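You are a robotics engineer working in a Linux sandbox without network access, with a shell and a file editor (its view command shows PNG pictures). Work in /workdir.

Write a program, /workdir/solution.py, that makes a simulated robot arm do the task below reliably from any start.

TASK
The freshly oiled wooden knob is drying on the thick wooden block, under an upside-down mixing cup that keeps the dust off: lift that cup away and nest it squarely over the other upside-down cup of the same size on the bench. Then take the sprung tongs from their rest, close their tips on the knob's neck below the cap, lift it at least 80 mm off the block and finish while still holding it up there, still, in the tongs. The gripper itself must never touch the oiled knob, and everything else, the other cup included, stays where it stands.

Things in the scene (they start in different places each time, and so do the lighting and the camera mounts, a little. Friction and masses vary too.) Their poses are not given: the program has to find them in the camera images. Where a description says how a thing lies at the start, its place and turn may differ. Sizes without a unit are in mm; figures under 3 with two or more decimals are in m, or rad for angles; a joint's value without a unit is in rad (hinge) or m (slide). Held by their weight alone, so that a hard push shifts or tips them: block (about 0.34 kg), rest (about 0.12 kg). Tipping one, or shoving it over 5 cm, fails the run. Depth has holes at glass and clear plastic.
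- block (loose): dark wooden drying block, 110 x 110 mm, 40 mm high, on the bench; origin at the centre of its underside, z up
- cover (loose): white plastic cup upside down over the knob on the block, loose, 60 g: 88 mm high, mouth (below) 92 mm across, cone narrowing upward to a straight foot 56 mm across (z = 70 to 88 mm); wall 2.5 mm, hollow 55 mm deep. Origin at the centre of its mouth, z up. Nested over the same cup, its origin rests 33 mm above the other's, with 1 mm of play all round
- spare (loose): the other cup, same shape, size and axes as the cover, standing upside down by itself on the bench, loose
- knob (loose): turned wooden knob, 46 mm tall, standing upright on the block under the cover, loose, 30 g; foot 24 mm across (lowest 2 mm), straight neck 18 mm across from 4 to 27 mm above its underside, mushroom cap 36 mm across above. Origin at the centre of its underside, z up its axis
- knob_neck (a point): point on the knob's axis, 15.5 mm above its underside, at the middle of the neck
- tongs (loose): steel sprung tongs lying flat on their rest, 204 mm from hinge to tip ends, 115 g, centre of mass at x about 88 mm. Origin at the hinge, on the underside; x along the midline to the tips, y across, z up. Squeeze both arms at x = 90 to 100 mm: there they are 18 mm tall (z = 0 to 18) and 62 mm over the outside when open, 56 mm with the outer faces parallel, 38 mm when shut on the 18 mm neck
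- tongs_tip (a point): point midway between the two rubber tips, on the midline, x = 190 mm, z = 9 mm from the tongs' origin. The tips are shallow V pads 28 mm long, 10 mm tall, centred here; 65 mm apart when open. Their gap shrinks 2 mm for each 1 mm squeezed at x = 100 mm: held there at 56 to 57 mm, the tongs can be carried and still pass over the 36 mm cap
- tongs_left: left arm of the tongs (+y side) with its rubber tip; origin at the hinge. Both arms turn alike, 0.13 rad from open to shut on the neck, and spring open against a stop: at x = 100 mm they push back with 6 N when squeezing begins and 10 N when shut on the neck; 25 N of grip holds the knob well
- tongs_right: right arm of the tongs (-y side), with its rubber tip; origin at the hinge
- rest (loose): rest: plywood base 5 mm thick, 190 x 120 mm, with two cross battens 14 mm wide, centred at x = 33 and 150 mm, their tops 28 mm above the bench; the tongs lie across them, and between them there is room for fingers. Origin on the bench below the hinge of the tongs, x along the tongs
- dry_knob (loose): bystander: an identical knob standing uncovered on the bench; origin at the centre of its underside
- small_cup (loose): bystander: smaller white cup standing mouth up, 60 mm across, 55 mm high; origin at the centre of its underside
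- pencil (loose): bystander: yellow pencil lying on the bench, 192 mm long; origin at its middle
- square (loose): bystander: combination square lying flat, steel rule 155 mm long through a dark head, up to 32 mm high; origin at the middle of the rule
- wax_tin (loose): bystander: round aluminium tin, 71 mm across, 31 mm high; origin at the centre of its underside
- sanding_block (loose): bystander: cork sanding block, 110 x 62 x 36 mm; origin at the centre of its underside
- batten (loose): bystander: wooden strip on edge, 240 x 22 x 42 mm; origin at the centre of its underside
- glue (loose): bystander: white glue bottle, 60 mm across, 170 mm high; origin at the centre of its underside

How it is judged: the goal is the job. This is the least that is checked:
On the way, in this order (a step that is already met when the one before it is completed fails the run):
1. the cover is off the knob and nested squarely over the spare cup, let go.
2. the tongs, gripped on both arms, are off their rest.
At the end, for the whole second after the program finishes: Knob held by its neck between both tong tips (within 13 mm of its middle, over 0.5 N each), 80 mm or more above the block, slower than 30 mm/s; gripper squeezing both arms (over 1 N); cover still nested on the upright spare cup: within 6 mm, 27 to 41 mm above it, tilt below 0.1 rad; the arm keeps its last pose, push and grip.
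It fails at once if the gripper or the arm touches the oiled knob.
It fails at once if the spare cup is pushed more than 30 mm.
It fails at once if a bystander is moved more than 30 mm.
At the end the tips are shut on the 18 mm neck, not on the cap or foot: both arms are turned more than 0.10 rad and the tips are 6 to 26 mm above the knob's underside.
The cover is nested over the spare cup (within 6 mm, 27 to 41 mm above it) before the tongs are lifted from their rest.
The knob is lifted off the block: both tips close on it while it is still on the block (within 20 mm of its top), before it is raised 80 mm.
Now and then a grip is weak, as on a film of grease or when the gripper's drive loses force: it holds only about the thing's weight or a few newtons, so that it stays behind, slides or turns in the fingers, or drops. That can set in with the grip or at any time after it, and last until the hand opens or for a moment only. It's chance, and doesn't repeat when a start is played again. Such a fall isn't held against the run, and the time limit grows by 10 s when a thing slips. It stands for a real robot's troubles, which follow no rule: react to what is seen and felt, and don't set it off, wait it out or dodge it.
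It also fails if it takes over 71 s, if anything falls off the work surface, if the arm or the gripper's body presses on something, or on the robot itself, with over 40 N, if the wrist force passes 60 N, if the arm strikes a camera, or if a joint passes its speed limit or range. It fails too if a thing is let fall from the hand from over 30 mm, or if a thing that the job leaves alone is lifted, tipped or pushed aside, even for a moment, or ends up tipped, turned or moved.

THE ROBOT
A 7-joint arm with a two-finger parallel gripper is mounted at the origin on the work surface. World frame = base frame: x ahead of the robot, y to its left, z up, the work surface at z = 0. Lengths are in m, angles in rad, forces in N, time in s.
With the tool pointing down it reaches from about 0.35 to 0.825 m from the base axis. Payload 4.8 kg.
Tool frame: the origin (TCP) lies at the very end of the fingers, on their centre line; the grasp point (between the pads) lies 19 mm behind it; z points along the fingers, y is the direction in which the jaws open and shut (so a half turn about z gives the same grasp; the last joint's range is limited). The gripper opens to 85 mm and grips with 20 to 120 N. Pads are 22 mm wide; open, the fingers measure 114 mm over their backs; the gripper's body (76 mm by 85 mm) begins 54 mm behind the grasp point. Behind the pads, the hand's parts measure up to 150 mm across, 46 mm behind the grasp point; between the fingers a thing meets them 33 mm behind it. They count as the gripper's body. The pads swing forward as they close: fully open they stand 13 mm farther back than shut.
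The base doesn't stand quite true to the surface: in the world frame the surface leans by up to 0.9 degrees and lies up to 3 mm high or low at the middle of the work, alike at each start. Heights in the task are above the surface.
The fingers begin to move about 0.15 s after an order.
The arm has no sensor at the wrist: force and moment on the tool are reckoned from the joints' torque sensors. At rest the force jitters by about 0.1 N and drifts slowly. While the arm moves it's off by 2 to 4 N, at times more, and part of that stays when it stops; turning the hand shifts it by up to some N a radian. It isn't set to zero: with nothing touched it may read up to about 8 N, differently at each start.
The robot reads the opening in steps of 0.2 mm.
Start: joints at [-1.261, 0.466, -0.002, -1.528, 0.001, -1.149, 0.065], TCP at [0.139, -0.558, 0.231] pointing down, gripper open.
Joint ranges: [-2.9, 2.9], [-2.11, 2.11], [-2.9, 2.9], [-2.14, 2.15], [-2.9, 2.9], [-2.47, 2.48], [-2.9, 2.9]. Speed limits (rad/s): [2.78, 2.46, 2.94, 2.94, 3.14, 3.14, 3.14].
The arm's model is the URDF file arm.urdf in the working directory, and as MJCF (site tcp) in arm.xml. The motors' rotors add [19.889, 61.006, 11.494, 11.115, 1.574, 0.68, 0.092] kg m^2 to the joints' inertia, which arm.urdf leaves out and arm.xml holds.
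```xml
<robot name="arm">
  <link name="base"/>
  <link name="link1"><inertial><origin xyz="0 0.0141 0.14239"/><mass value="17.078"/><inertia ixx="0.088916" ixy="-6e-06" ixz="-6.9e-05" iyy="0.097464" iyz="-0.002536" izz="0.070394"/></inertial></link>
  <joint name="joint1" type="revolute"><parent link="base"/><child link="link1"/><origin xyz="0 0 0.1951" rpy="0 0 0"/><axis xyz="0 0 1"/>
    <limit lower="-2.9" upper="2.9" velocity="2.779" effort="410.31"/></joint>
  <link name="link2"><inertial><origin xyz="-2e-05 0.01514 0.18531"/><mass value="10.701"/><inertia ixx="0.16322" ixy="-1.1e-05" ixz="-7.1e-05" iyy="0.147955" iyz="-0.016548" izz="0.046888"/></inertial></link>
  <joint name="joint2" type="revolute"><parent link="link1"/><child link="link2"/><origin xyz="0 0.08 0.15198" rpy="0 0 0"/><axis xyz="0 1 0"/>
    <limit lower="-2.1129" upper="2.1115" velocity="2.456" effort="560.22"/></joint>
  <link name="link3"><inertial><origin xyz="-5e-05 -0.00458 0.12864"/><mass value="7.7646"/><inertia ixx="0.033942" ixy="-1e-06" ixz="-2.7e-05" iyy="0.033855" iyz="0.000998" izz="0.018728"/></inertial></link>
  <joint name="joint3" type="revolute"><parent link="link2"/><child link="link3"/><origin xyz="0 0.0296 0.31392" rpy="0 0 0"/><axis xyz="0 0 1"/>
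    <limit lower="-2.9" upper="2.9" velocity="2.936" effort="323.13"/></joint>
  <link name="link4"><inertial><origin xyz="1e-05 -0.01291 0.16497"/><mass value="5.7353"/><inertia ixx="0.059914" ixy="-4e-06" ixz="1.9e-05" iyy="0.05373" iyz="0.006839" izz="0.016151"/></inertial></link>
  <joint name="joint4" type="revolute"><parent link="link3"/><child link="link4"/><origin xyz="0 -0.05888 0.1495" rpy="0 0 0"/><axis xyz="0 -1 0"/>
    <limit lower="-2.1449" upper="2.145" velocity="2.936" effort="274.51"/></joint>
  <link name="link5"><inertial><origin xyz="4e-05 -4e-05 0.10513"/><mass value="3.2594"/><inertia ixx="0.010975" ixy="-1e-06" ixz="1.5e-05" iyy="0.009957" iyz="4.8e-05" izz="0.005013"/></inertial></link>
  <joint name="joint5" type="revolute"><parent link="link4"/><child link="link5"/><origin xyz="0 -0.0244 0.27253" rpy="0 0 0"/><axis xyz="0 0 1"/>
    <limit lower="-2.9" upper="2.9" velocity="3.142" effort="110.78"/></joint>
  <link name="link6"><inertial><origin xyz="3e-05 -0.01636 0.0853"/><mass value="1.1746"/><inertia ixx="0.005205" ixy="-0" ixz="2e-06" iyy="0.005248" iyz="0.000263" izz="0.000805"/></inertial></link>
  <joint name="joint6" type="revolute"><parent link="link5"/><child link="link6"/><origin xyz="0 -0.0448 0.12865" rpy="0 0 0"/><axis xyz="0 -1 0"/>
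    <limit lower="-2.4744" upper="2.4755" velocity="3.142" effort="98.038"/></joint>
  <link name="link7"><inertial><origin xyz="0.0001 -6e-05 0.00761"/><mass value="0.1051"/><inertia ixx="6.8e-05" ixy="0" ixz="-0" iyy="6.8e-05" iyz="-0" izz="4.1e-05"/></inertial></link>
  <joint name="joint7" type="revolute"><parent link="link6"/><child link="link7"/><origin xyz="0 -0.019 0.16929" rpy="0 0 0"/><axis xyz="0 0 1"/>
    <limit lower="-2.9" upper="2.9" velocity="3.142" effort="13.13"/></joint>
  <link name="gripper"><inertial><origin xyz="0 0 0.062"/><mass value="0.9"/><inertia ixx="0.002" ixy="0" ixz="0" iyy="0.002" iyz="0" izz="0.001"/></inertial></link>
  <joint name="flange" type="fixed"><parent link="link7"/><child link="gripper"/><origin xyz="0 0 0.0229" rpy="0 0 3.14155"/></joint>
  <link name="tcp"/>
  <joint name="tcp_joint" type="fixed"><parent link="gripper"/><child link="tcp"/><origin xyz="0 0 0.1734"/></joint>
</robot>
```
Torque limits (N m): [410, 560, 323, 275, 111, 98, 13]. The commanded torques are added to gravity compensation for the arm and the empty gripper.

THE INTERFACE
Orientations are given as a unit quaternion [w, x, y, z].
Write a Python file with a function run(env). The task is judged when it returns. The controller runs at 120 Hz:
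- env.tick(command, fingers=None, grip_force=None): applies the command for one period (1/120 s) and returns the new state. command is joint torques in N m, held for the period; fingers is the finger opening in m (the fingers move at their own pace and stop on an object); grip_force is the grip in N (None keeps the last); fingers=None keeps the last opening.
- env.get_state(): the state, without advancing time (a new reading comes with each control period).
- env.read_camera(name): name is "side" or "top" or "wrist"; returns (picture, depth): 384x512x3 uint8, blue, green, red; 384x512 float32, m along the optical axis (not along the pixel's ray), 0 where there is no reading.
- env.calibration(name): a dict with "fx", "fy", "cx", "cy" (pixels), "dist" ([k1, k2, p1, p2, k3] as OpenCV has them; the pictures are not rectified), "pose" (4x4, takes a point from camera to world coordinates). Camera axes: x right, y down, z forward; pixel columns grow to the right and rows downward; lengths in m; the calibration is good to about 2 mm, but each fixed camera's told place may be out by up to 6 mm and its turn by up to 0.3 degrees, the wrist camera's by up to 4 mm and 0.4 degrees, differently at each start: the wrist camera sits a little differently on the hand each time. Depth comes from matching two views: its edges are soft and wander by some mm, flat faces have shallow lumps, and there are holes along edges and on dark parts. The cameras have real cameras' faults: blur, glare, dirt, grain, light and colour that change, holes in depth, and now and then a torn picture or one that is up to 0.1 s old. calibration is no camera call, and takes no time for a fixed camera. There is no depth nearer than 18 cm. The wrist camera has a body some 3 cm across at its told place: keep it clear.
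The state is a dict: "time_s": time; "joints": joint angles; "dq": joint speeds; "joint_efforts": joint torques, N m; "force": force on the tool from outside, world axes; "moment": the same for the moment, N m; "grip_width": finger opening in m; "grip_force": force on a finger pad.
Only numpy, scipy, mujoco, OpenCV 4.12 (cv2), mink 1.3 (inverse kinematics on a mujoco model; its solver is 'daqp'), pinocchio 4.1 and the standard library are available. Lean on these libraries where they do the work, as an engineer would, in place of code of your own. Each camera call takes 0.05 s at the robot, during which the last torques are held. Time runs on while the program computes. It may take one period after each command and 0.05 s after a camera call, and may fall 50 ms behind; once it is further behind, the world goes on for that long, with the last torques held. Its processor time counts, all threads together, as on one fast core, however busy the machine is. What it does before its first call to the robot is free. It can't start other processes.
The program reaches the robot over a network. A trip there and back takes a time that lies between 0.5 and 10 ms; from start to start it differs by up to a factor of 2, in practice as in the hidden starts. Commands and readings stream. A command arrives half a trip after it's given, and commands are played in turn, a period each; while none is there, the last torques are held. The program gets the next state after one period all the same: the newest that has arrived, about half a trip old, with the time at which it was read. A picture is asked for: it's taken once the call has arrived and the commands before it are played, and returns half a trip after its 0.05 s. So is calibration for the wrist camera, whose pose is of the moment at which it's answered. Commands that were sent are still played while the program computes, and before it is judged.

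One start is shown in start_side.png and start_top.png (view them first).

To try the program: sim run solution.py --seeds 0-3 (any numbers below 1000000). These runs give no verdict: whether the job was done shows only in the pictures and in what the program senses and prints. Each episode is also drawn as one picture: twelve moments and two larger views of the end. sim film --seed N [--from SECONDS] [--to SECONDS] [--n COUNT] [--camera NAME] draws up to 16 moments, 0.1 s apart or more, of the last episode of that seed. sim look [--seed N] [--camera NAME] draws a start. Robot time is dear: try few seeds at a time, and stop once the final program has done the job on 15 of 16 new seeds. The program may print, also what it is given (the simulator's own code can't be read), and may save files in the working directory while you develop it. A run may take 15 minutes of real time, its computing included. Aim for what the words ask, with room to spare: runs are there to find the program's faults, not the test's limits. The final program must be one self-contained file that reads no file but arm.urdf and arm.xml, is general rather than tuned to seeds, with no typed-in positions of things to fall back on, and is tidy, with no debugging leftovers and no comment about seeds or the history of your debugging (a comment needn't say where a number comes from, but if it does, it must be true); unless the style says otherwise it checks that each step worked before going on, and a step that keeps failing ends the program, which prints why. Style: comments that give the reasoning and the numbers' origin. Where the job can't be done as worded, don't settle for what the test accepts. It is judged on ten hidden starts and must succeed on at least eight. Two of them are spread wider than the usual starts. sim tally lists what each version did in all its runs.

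View /workdir/start_side.png

View /workdir/start_top.png

```bash
cd /workdir; ls -la; cat arm.xml; sim --help; nproc; which python python3; python3 -V
```

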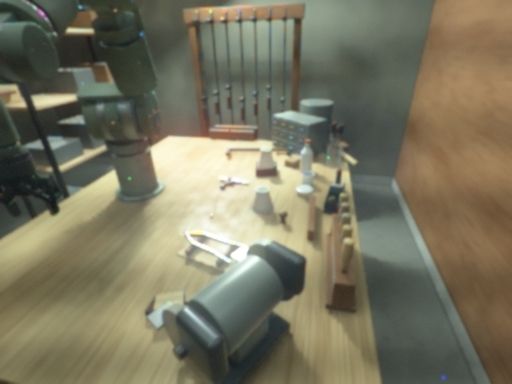

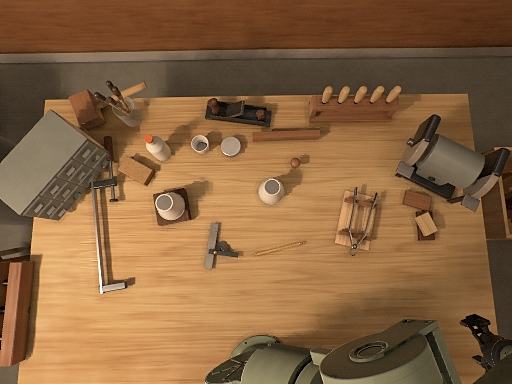

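```text
total 528
drwxr-xr-x  3 agent agent   4096 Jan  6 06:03 .
drwxr-xr-x 23 root  root    4096 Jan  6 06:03 ..
-rw-r--r--  1 agent agent   3493 Jan  1  1970 arm.urdf
-rw-r--r--  1 agent agent   2423 Jan  1  1970 arm.xml
drwxr-xr-x  2 agent agent   4096 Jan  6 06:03 pics
-rw-r--r--  1 agent agent 235727 Jan  1  1970 start_side.png
-rw-r--r--  1 agent agent 282495 Jan  1  1970 start_top.png
<mujoco model="arm">
  <compiler angle="radian" eulerseq="XYZ"/>
  <worldbody>
    <body name="link1" pos="0 0 0.1951" euler="0 0 0">
      <joint name="joint1" axis="0 0 1" range="-2.9 2.9" armature="19.9"/>
      <inertial pos="0 0.0141 0.14239" mass="17.078" fullinertia="0.088916 0.097464 0.070394 -6e-06 -6.9e-05 -0.002536"/>
      <body name="link2" pos="0 0.08 0.15198" euler="0 0 0">
        <joint name="joint2" axis="0 1 0" range="-2.1129 2.1115" armature="61"/>
        <inertial pos="-2e-05 0.01514 0.18531" mass="10.701" fullinertia="0.16322 0.147955 0.046888 -1.1e-05 -7.1e-05 -0.016548"/>
        <body name="link3" pos="0 0.0296 0.31392" euler="0 0 0">
          <joint name="joint3" axis="0 0 1" range="-2.9 2.9" armature="11.5"/>
          <inertial pos="-5e-05 -0.00458 0.12864" mass="7.7646" fullinertia="0.033942 0.033855 0.018728 -1e-06 -2.7e-05 0.000998"/>
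          <body name="link4" pos="0 -0.05888 0.1495" euler="0 0 0">
            <joint name="joint4" axis="0 -1 0" range="-2.1449 2.145" armature="11.1"/>
            <inertial pos="1e-05 -0.01291 0.16497" mass="5.7353" fullinertia="0.059914 0.05373 0.016151 -4e-06 1.9e-05 0.006839"/>
            <body name="link5" pos="0 -0.0244 0.27253" euler="0 0 0">
              <joint name="joint5" axis="0 0 1" range="-2.9 2.9" armature="1.57"/>
              <inertial pos="4e-05 -4e-05 0.10513" mass="3.2594" fullinertia="0.010975 0.009957 0.005013 -1e-06 1.5e-05 4.8e-05"/>
              <body name="link6" pos="0 -0.0448 0.12865" euler="0 0 0">
                <joint name="joint6" axis="0 -1 0" range="-2.4744 2.4755" armature="0.68"/>
                <inertial pos="3e-05 -0.01636 0.0853" mass="1.1746" fullinertia="0.005205 0.005248 0.000805 -0 2e-06 0.000263"/>
                <body name="link7" pos="0 -0.019 0.16929" euler="0 0 0">
                  <joint name="joint7" axis="0 0 1" range="-2.9 2.9" armature="0.0923"/>
                  <inertial pos="0.0001 -6e-05 0.00761" mass="0.1051" fullinertia="6.8e-05 6.8e-05 4.1e-05 0 -0 -0"/>
                  <body name="gripper" pos="0 0 0.0229" euler="0 0 3.14155">
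                    <inertial pos="0 0 0.062" mass="0.9" diaginertia="0.002 0.002 0.001"/>
                    <site name="tcp" pos="0 0 0.1734"/>
                  </body>
                </body>
              </body>
            </body>
          </body>
        </body>
      </body>
    </body>
  </worldbody>
</mujoco>usage: sim [-h] {run,look,film,tally} ...

positional arguments:
  {run,look,film,tally}

options:
  -h, --help            show this help message and exit
4
/bin/python
/bin/python3
Python 3.13.15
```

```bash
cd /workdir; sim run --help; sim look --help; sim film --help; sim tally --help; ls pics; python -c "import matplotlib; print(matplotlib.__version__)"; pip list 2>/dev/null
```

```text
usage: sim run [-h] [--seeds SEEDS] [--film] program

positional arguments:
  program

options:
  -h, --help     show this help message and exit
  --seeds SEEDS
  --film
usage: sim look [-h] [--seed SEED] [--camera CAMERA]

options:
  -h, --help       show this help message and exit
  --seed SEED
  --camera CAMERA
usage: sim film [-h] [--seed SEED] [--from START] [--to STOP] [--n N]
                [--camera CAMERA]

options:
  -h, --help       show this help message and exit
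  --seed SEED
  --from START
  --to STOP
  --n N
  --camera CAMERA
usage: sim tally [-h] [program]

positional arguments:
  program

options:
  -h, --help  show this help message and exit
Traceback (most recent call last):
  File "<string>", line 1, in <module>
    import matplotlib; print(matplotlib.__version__)
    ^^^^^^^^^^^^^^^^^
ModuleNotFoundError: No module named 'matplotlib'
```

```bash
cd /workdir; for s in 0 1 2 3 4 5; do sim look --seed $s --camera top; done; sim look --seed 0 --camera wrist; sim look --seed 0; ls pics
```

```text
picture: /workdir/pics/look_1.png
picture: /workdir/pics/look_2.png
picture: /workdir/pics/look_3.png
picture: /workdir/pics/look_4.png
picture: /workdir/pics/look_5.png
picture: /workdir/pics/look_6.png
picture: /workdir/pics/look_7.png
picture: /workdir/pics/look_8.png
look_1.png
look_2.png
look_3.png
look_4.png
look_5.png
look_6.png
look_7.png
look_8.png
```

```bash
cd /workdir; python -c "
import cv2,numpy as np
ims=[cv2.imread(f'pics/look_{i}.png') for i in range(1,9)]
print([i.shape for i in ims])
ims=[cv2.resize(i,(768,576)) for i in ims]
cv2.imwrite('m.png',np.vstack([np.hstack(ims[0:2]),np.hstack(ims[2:4]),np.hstack(ims[4:6])]))
"
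```

View /workdir/m.png

View /workdir/pics/look_7.png

View /workdir/pics/look_8.png

```text
[(384, 512, 3), (384, 512, 3), (384, 512, 3), (384, 512, 3), (384, 512, 3), (384, 512, 3), (384, 512, 3), (384, 512, 3)]
```

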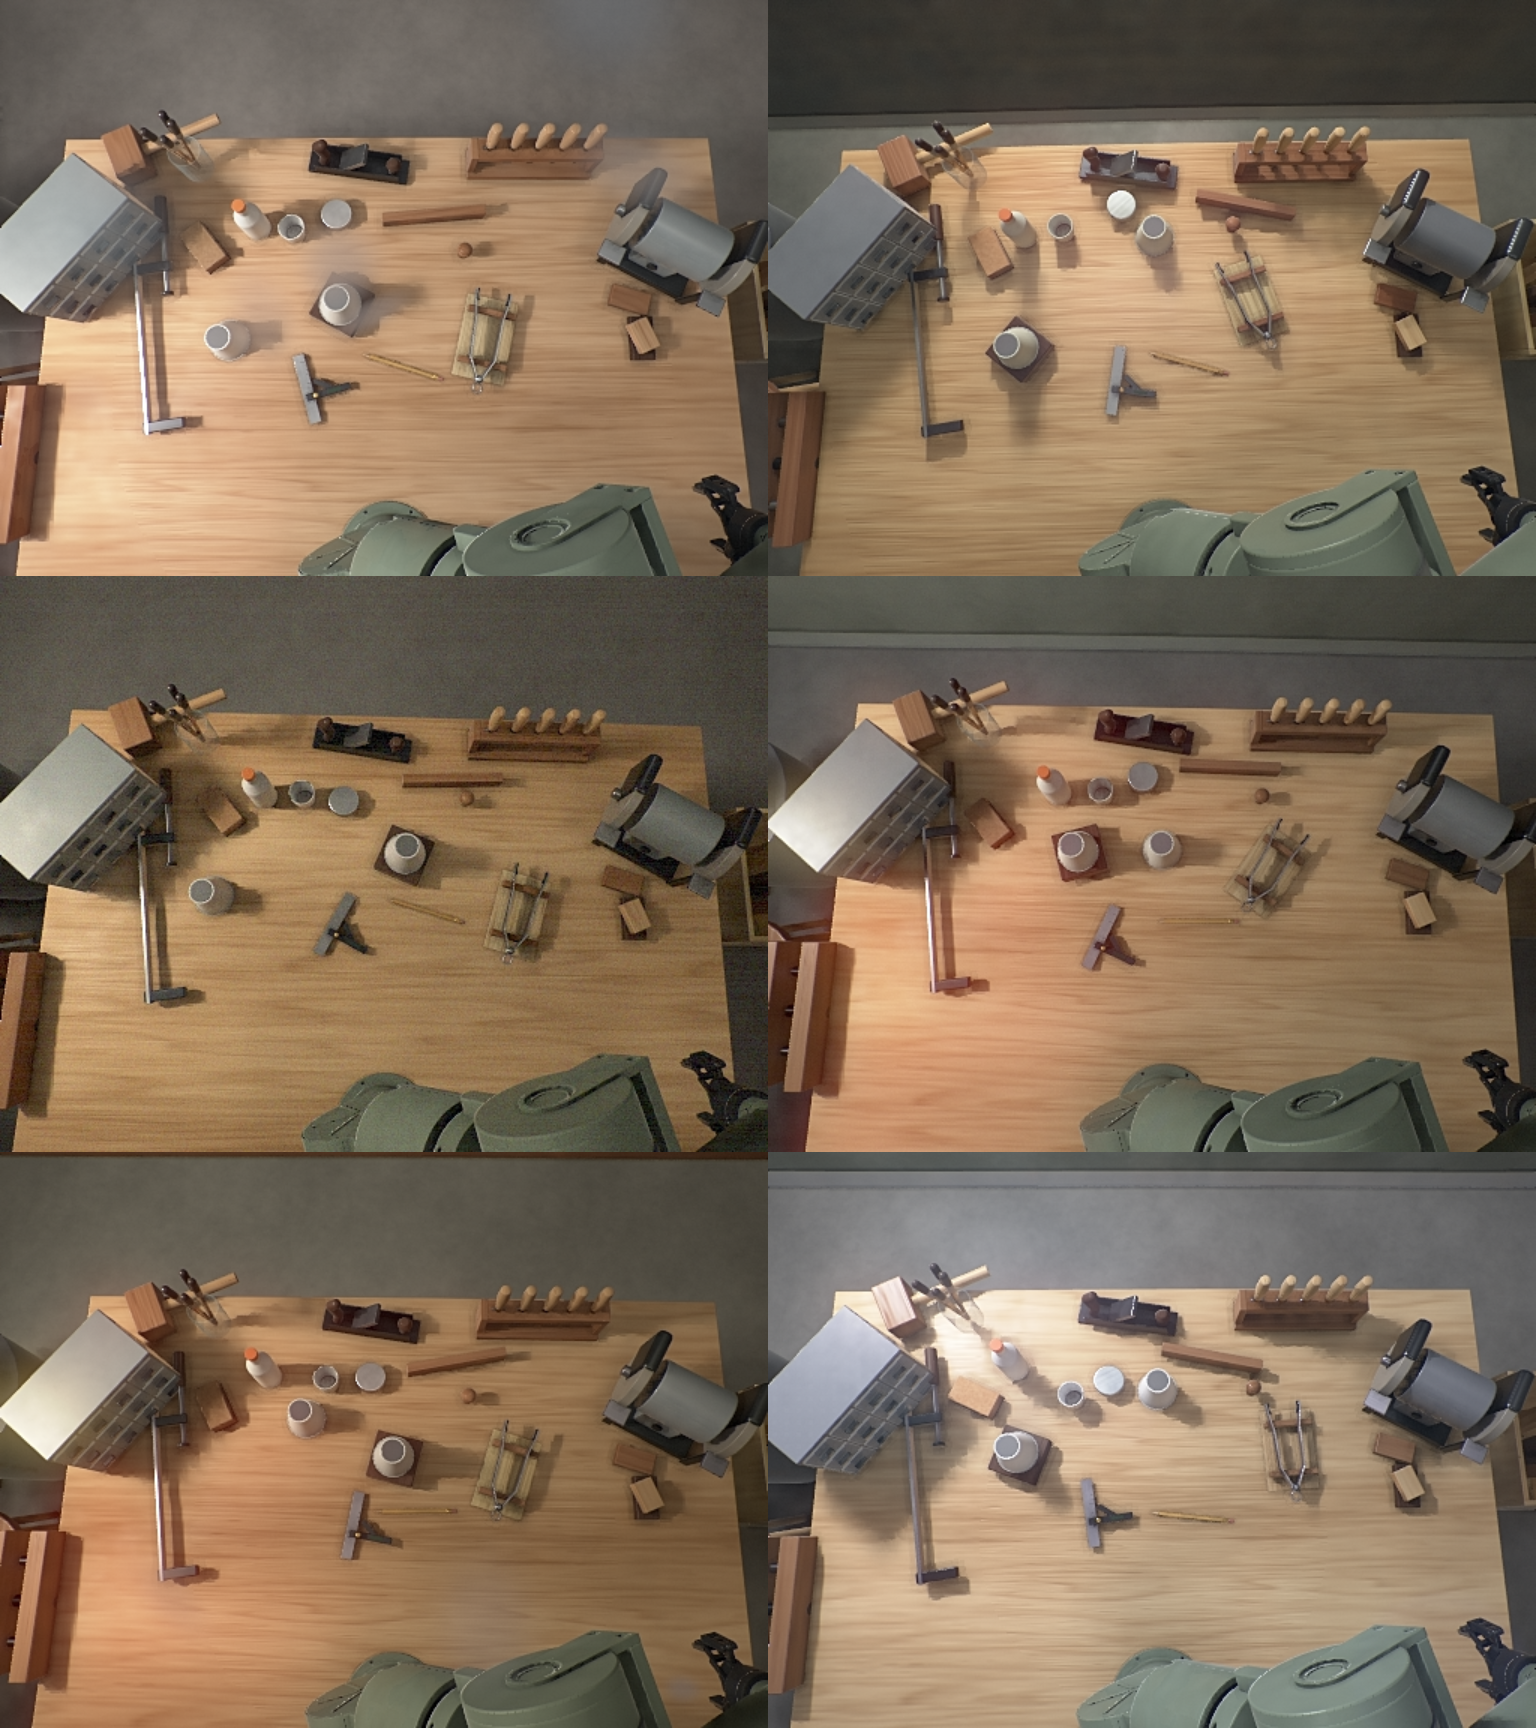

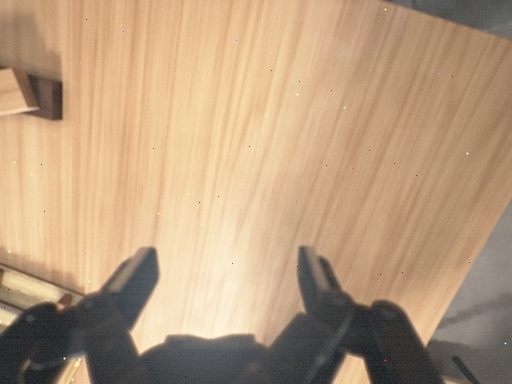

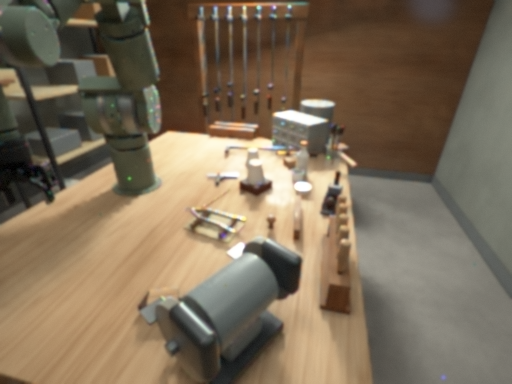

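```bash
cd /workdir; mkdir -p dev data; cat > dev/p0.py <<'E'
import numpy as np, pickle, time, os
def run(env):
    s=env.get_state(); print(s)
    out={'s':s}
    for n in ['top','side','wrist']:
        out[n]=(env.read_camera(n),env.calibration(n)); print(n,out[n][1], env.get_state()['time_s'])
    out['top2']=[env.read_camera('top') for _ in range(3)]
    for i in range(5):
        s=env.tick(np.zeros(7)); print(s['time_s'],s['joints'],s['dq'])
    k=len([f for f in os.listdir('data') if f.startswith('p0')])
    pickle.dump(out,open(f'data/p0_{k}.pkl','wb'))
E
sim run dev/p0.py --seeds 0; ls data pics
```

```text
seed 0: ran (1.66 s)
  peaks (forces smoothed over 0.04 s; joint_speed as a share of its limit): {'wrist_N': 0.06, 'joint_speed': 0.0}
  printed:
    {'time_s': 0.0, 'joints': array([-1.26061321e+00,  4.66202782e-01, -1.50883164e-03, -1.52819004e+00,
            8.61085937e-04, -1.14873233e+00,  6.46222430e-02]), 'dq': array([-1.47953305e-03, -6.13311279e-04, -1.21921975e-03, -4.83610444e-05,
            6.95249584e-04,  2.26681541e-03,  2.24319533e-04]), 'joint_efforts': array([ -1.55241709, -75.78407951,  -5.93377437,  30.14210116,
            -2.18615216,   0.80424095,   0.15013451]), 'force': array([ 2.02197539,  2.67047919, -4.39549838]), 'moment': array([ 0.45897486, -0.13547621,  0.12667418]), 'grip_force': 0.0, 'grip_width': 0.08543200000000001}
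    top {'fx': 345.12, 'fy': 344.74666666666667, 'cx': 263.21733333333333, 'cy': 191.98, 'dist': array([-5.457e-02,  6.415e-02,  2.800e-04, -1.000e-05, -2.073e-02]), 'pose': array([[-0.00732913, -0.98657527,  0.16314264,  0.3875703 ],
           [-0.99994232,  0.00851159,  0.0065502 , -0.02380477],
           [-0.00785087, -0.16308523, -0.98658075,  1.18958458],
           [ 0.        ,  0.        ,  0.        ,  1.        ]])} 0.05
    side {'fx': 277.58933333333334, 'fy': 277.58933333333334, 'cx': 257.548, 'cy': 188.236, 'dist': array([0., 0., 0., 0., 0.]), 'pose': array([[ 0.97371698,  0.1076248 , -0.20072903,  0.80387766],
           [ 0.22773397, -0.44638766,  0.86537581, -0.99889638],
           [ 0.00353293, -0.88834394, -0.45916506,  0.58680363],
           [ 0.        ,  0.        ,  0.        ,  1.        ]])} 0.1083
    wrist {'fx': 245.65333333333334, 'fy': 258.7733333333333, 'cx': 255.5, 'cy': 191.5, 'dist': array([0.0112, 0.0008, 0.    , 0.    , 0.    ]), 'pose': array([[-9.70249262e-01, -2.29083320e-01, -7.83403026e-02,
             1.42078511e-01],
           [-2.42107880e-01,  9.17542510e-01,  3.15435440e-01,
            -6.43359976e-01],
           [-3.80439852e-04,  3.25017807e-01, -9.45707820e-01,
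             3.71123795e-01],
           [ 0.00000000e+00,  0.00000000e+00,  0.00000000e+00,
             1.00000000e+00]])} 0.1583
    0.325 [-1.26058104e+00  4.66201193e-01 -1.54101956e-03 -1.52819990e+00
      8.64296238e-04 -1.14868859e+00  6.45879868e-02] [ 1.27563765e-04 -9.29478374e-05  5.15379607e-04  8.89470355e-04
     -3.83931694e-04  5.41770170e-04 -7.40088941e-04]
    0.3333 [-1.26061109e+00  4.66192011e-01 -1.52581593e-03 -1.52819562e+00
      8.61002447e-04 -1.14868954e+00  6.45837374e-02] [ 1.49824906e-04 -1.18644277e-03 -8.71163896e-05 -1.76778502e-04
      7.60265230e-04  5.69536938e-04 -1.16524908e-03]
    0.3417 [-1.26060135e+00  4.66236199e-01 -1.55327695e-03 -1.52820176e+00
      8.79617575e-04 -1.14871329e+00  6.45995486e-02] [-0.00064216 -0.00079513  0.00062562  0.0010092  -0.00140152 -0.00148257
     -0.00137134]
    0.35 [-1.26058705e+00  4.66205509e-01 -1.55590907e-03 -1.52819217e+00
      8.34136794e-04 -1.14871260e+00  6.45716788e-02] [-2.81856409e-04 -3.38050564e-04 -1.62927204e-04 -3.22098647e-05
     -2.78902859e-04  5.34435717e-04 -4.78192705e-04]
    0.3583 [-1.26058376e+00  4.66201931e-01 -1.52372847e-03 -1.52819335e+00
      8.50402477e-04 -1.14869282e+00  6.46053717e-02] [ 5.92879752e-04  1.41827084e-03  7.99292621e-04  9.40401039e-04
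     -4.22776877e-06 -2.42600003e-04  6.17451911e-05]
seed 0 drawn, picture: /workdir/pics/film_1_0.png
1 run
data:
p0_0.pkl

pics:
film_1_0.png
look_1.png
look_2.png
look_3.png
look_4.png
look_5.png
look_6.png
look_7.png
look_8.png
```

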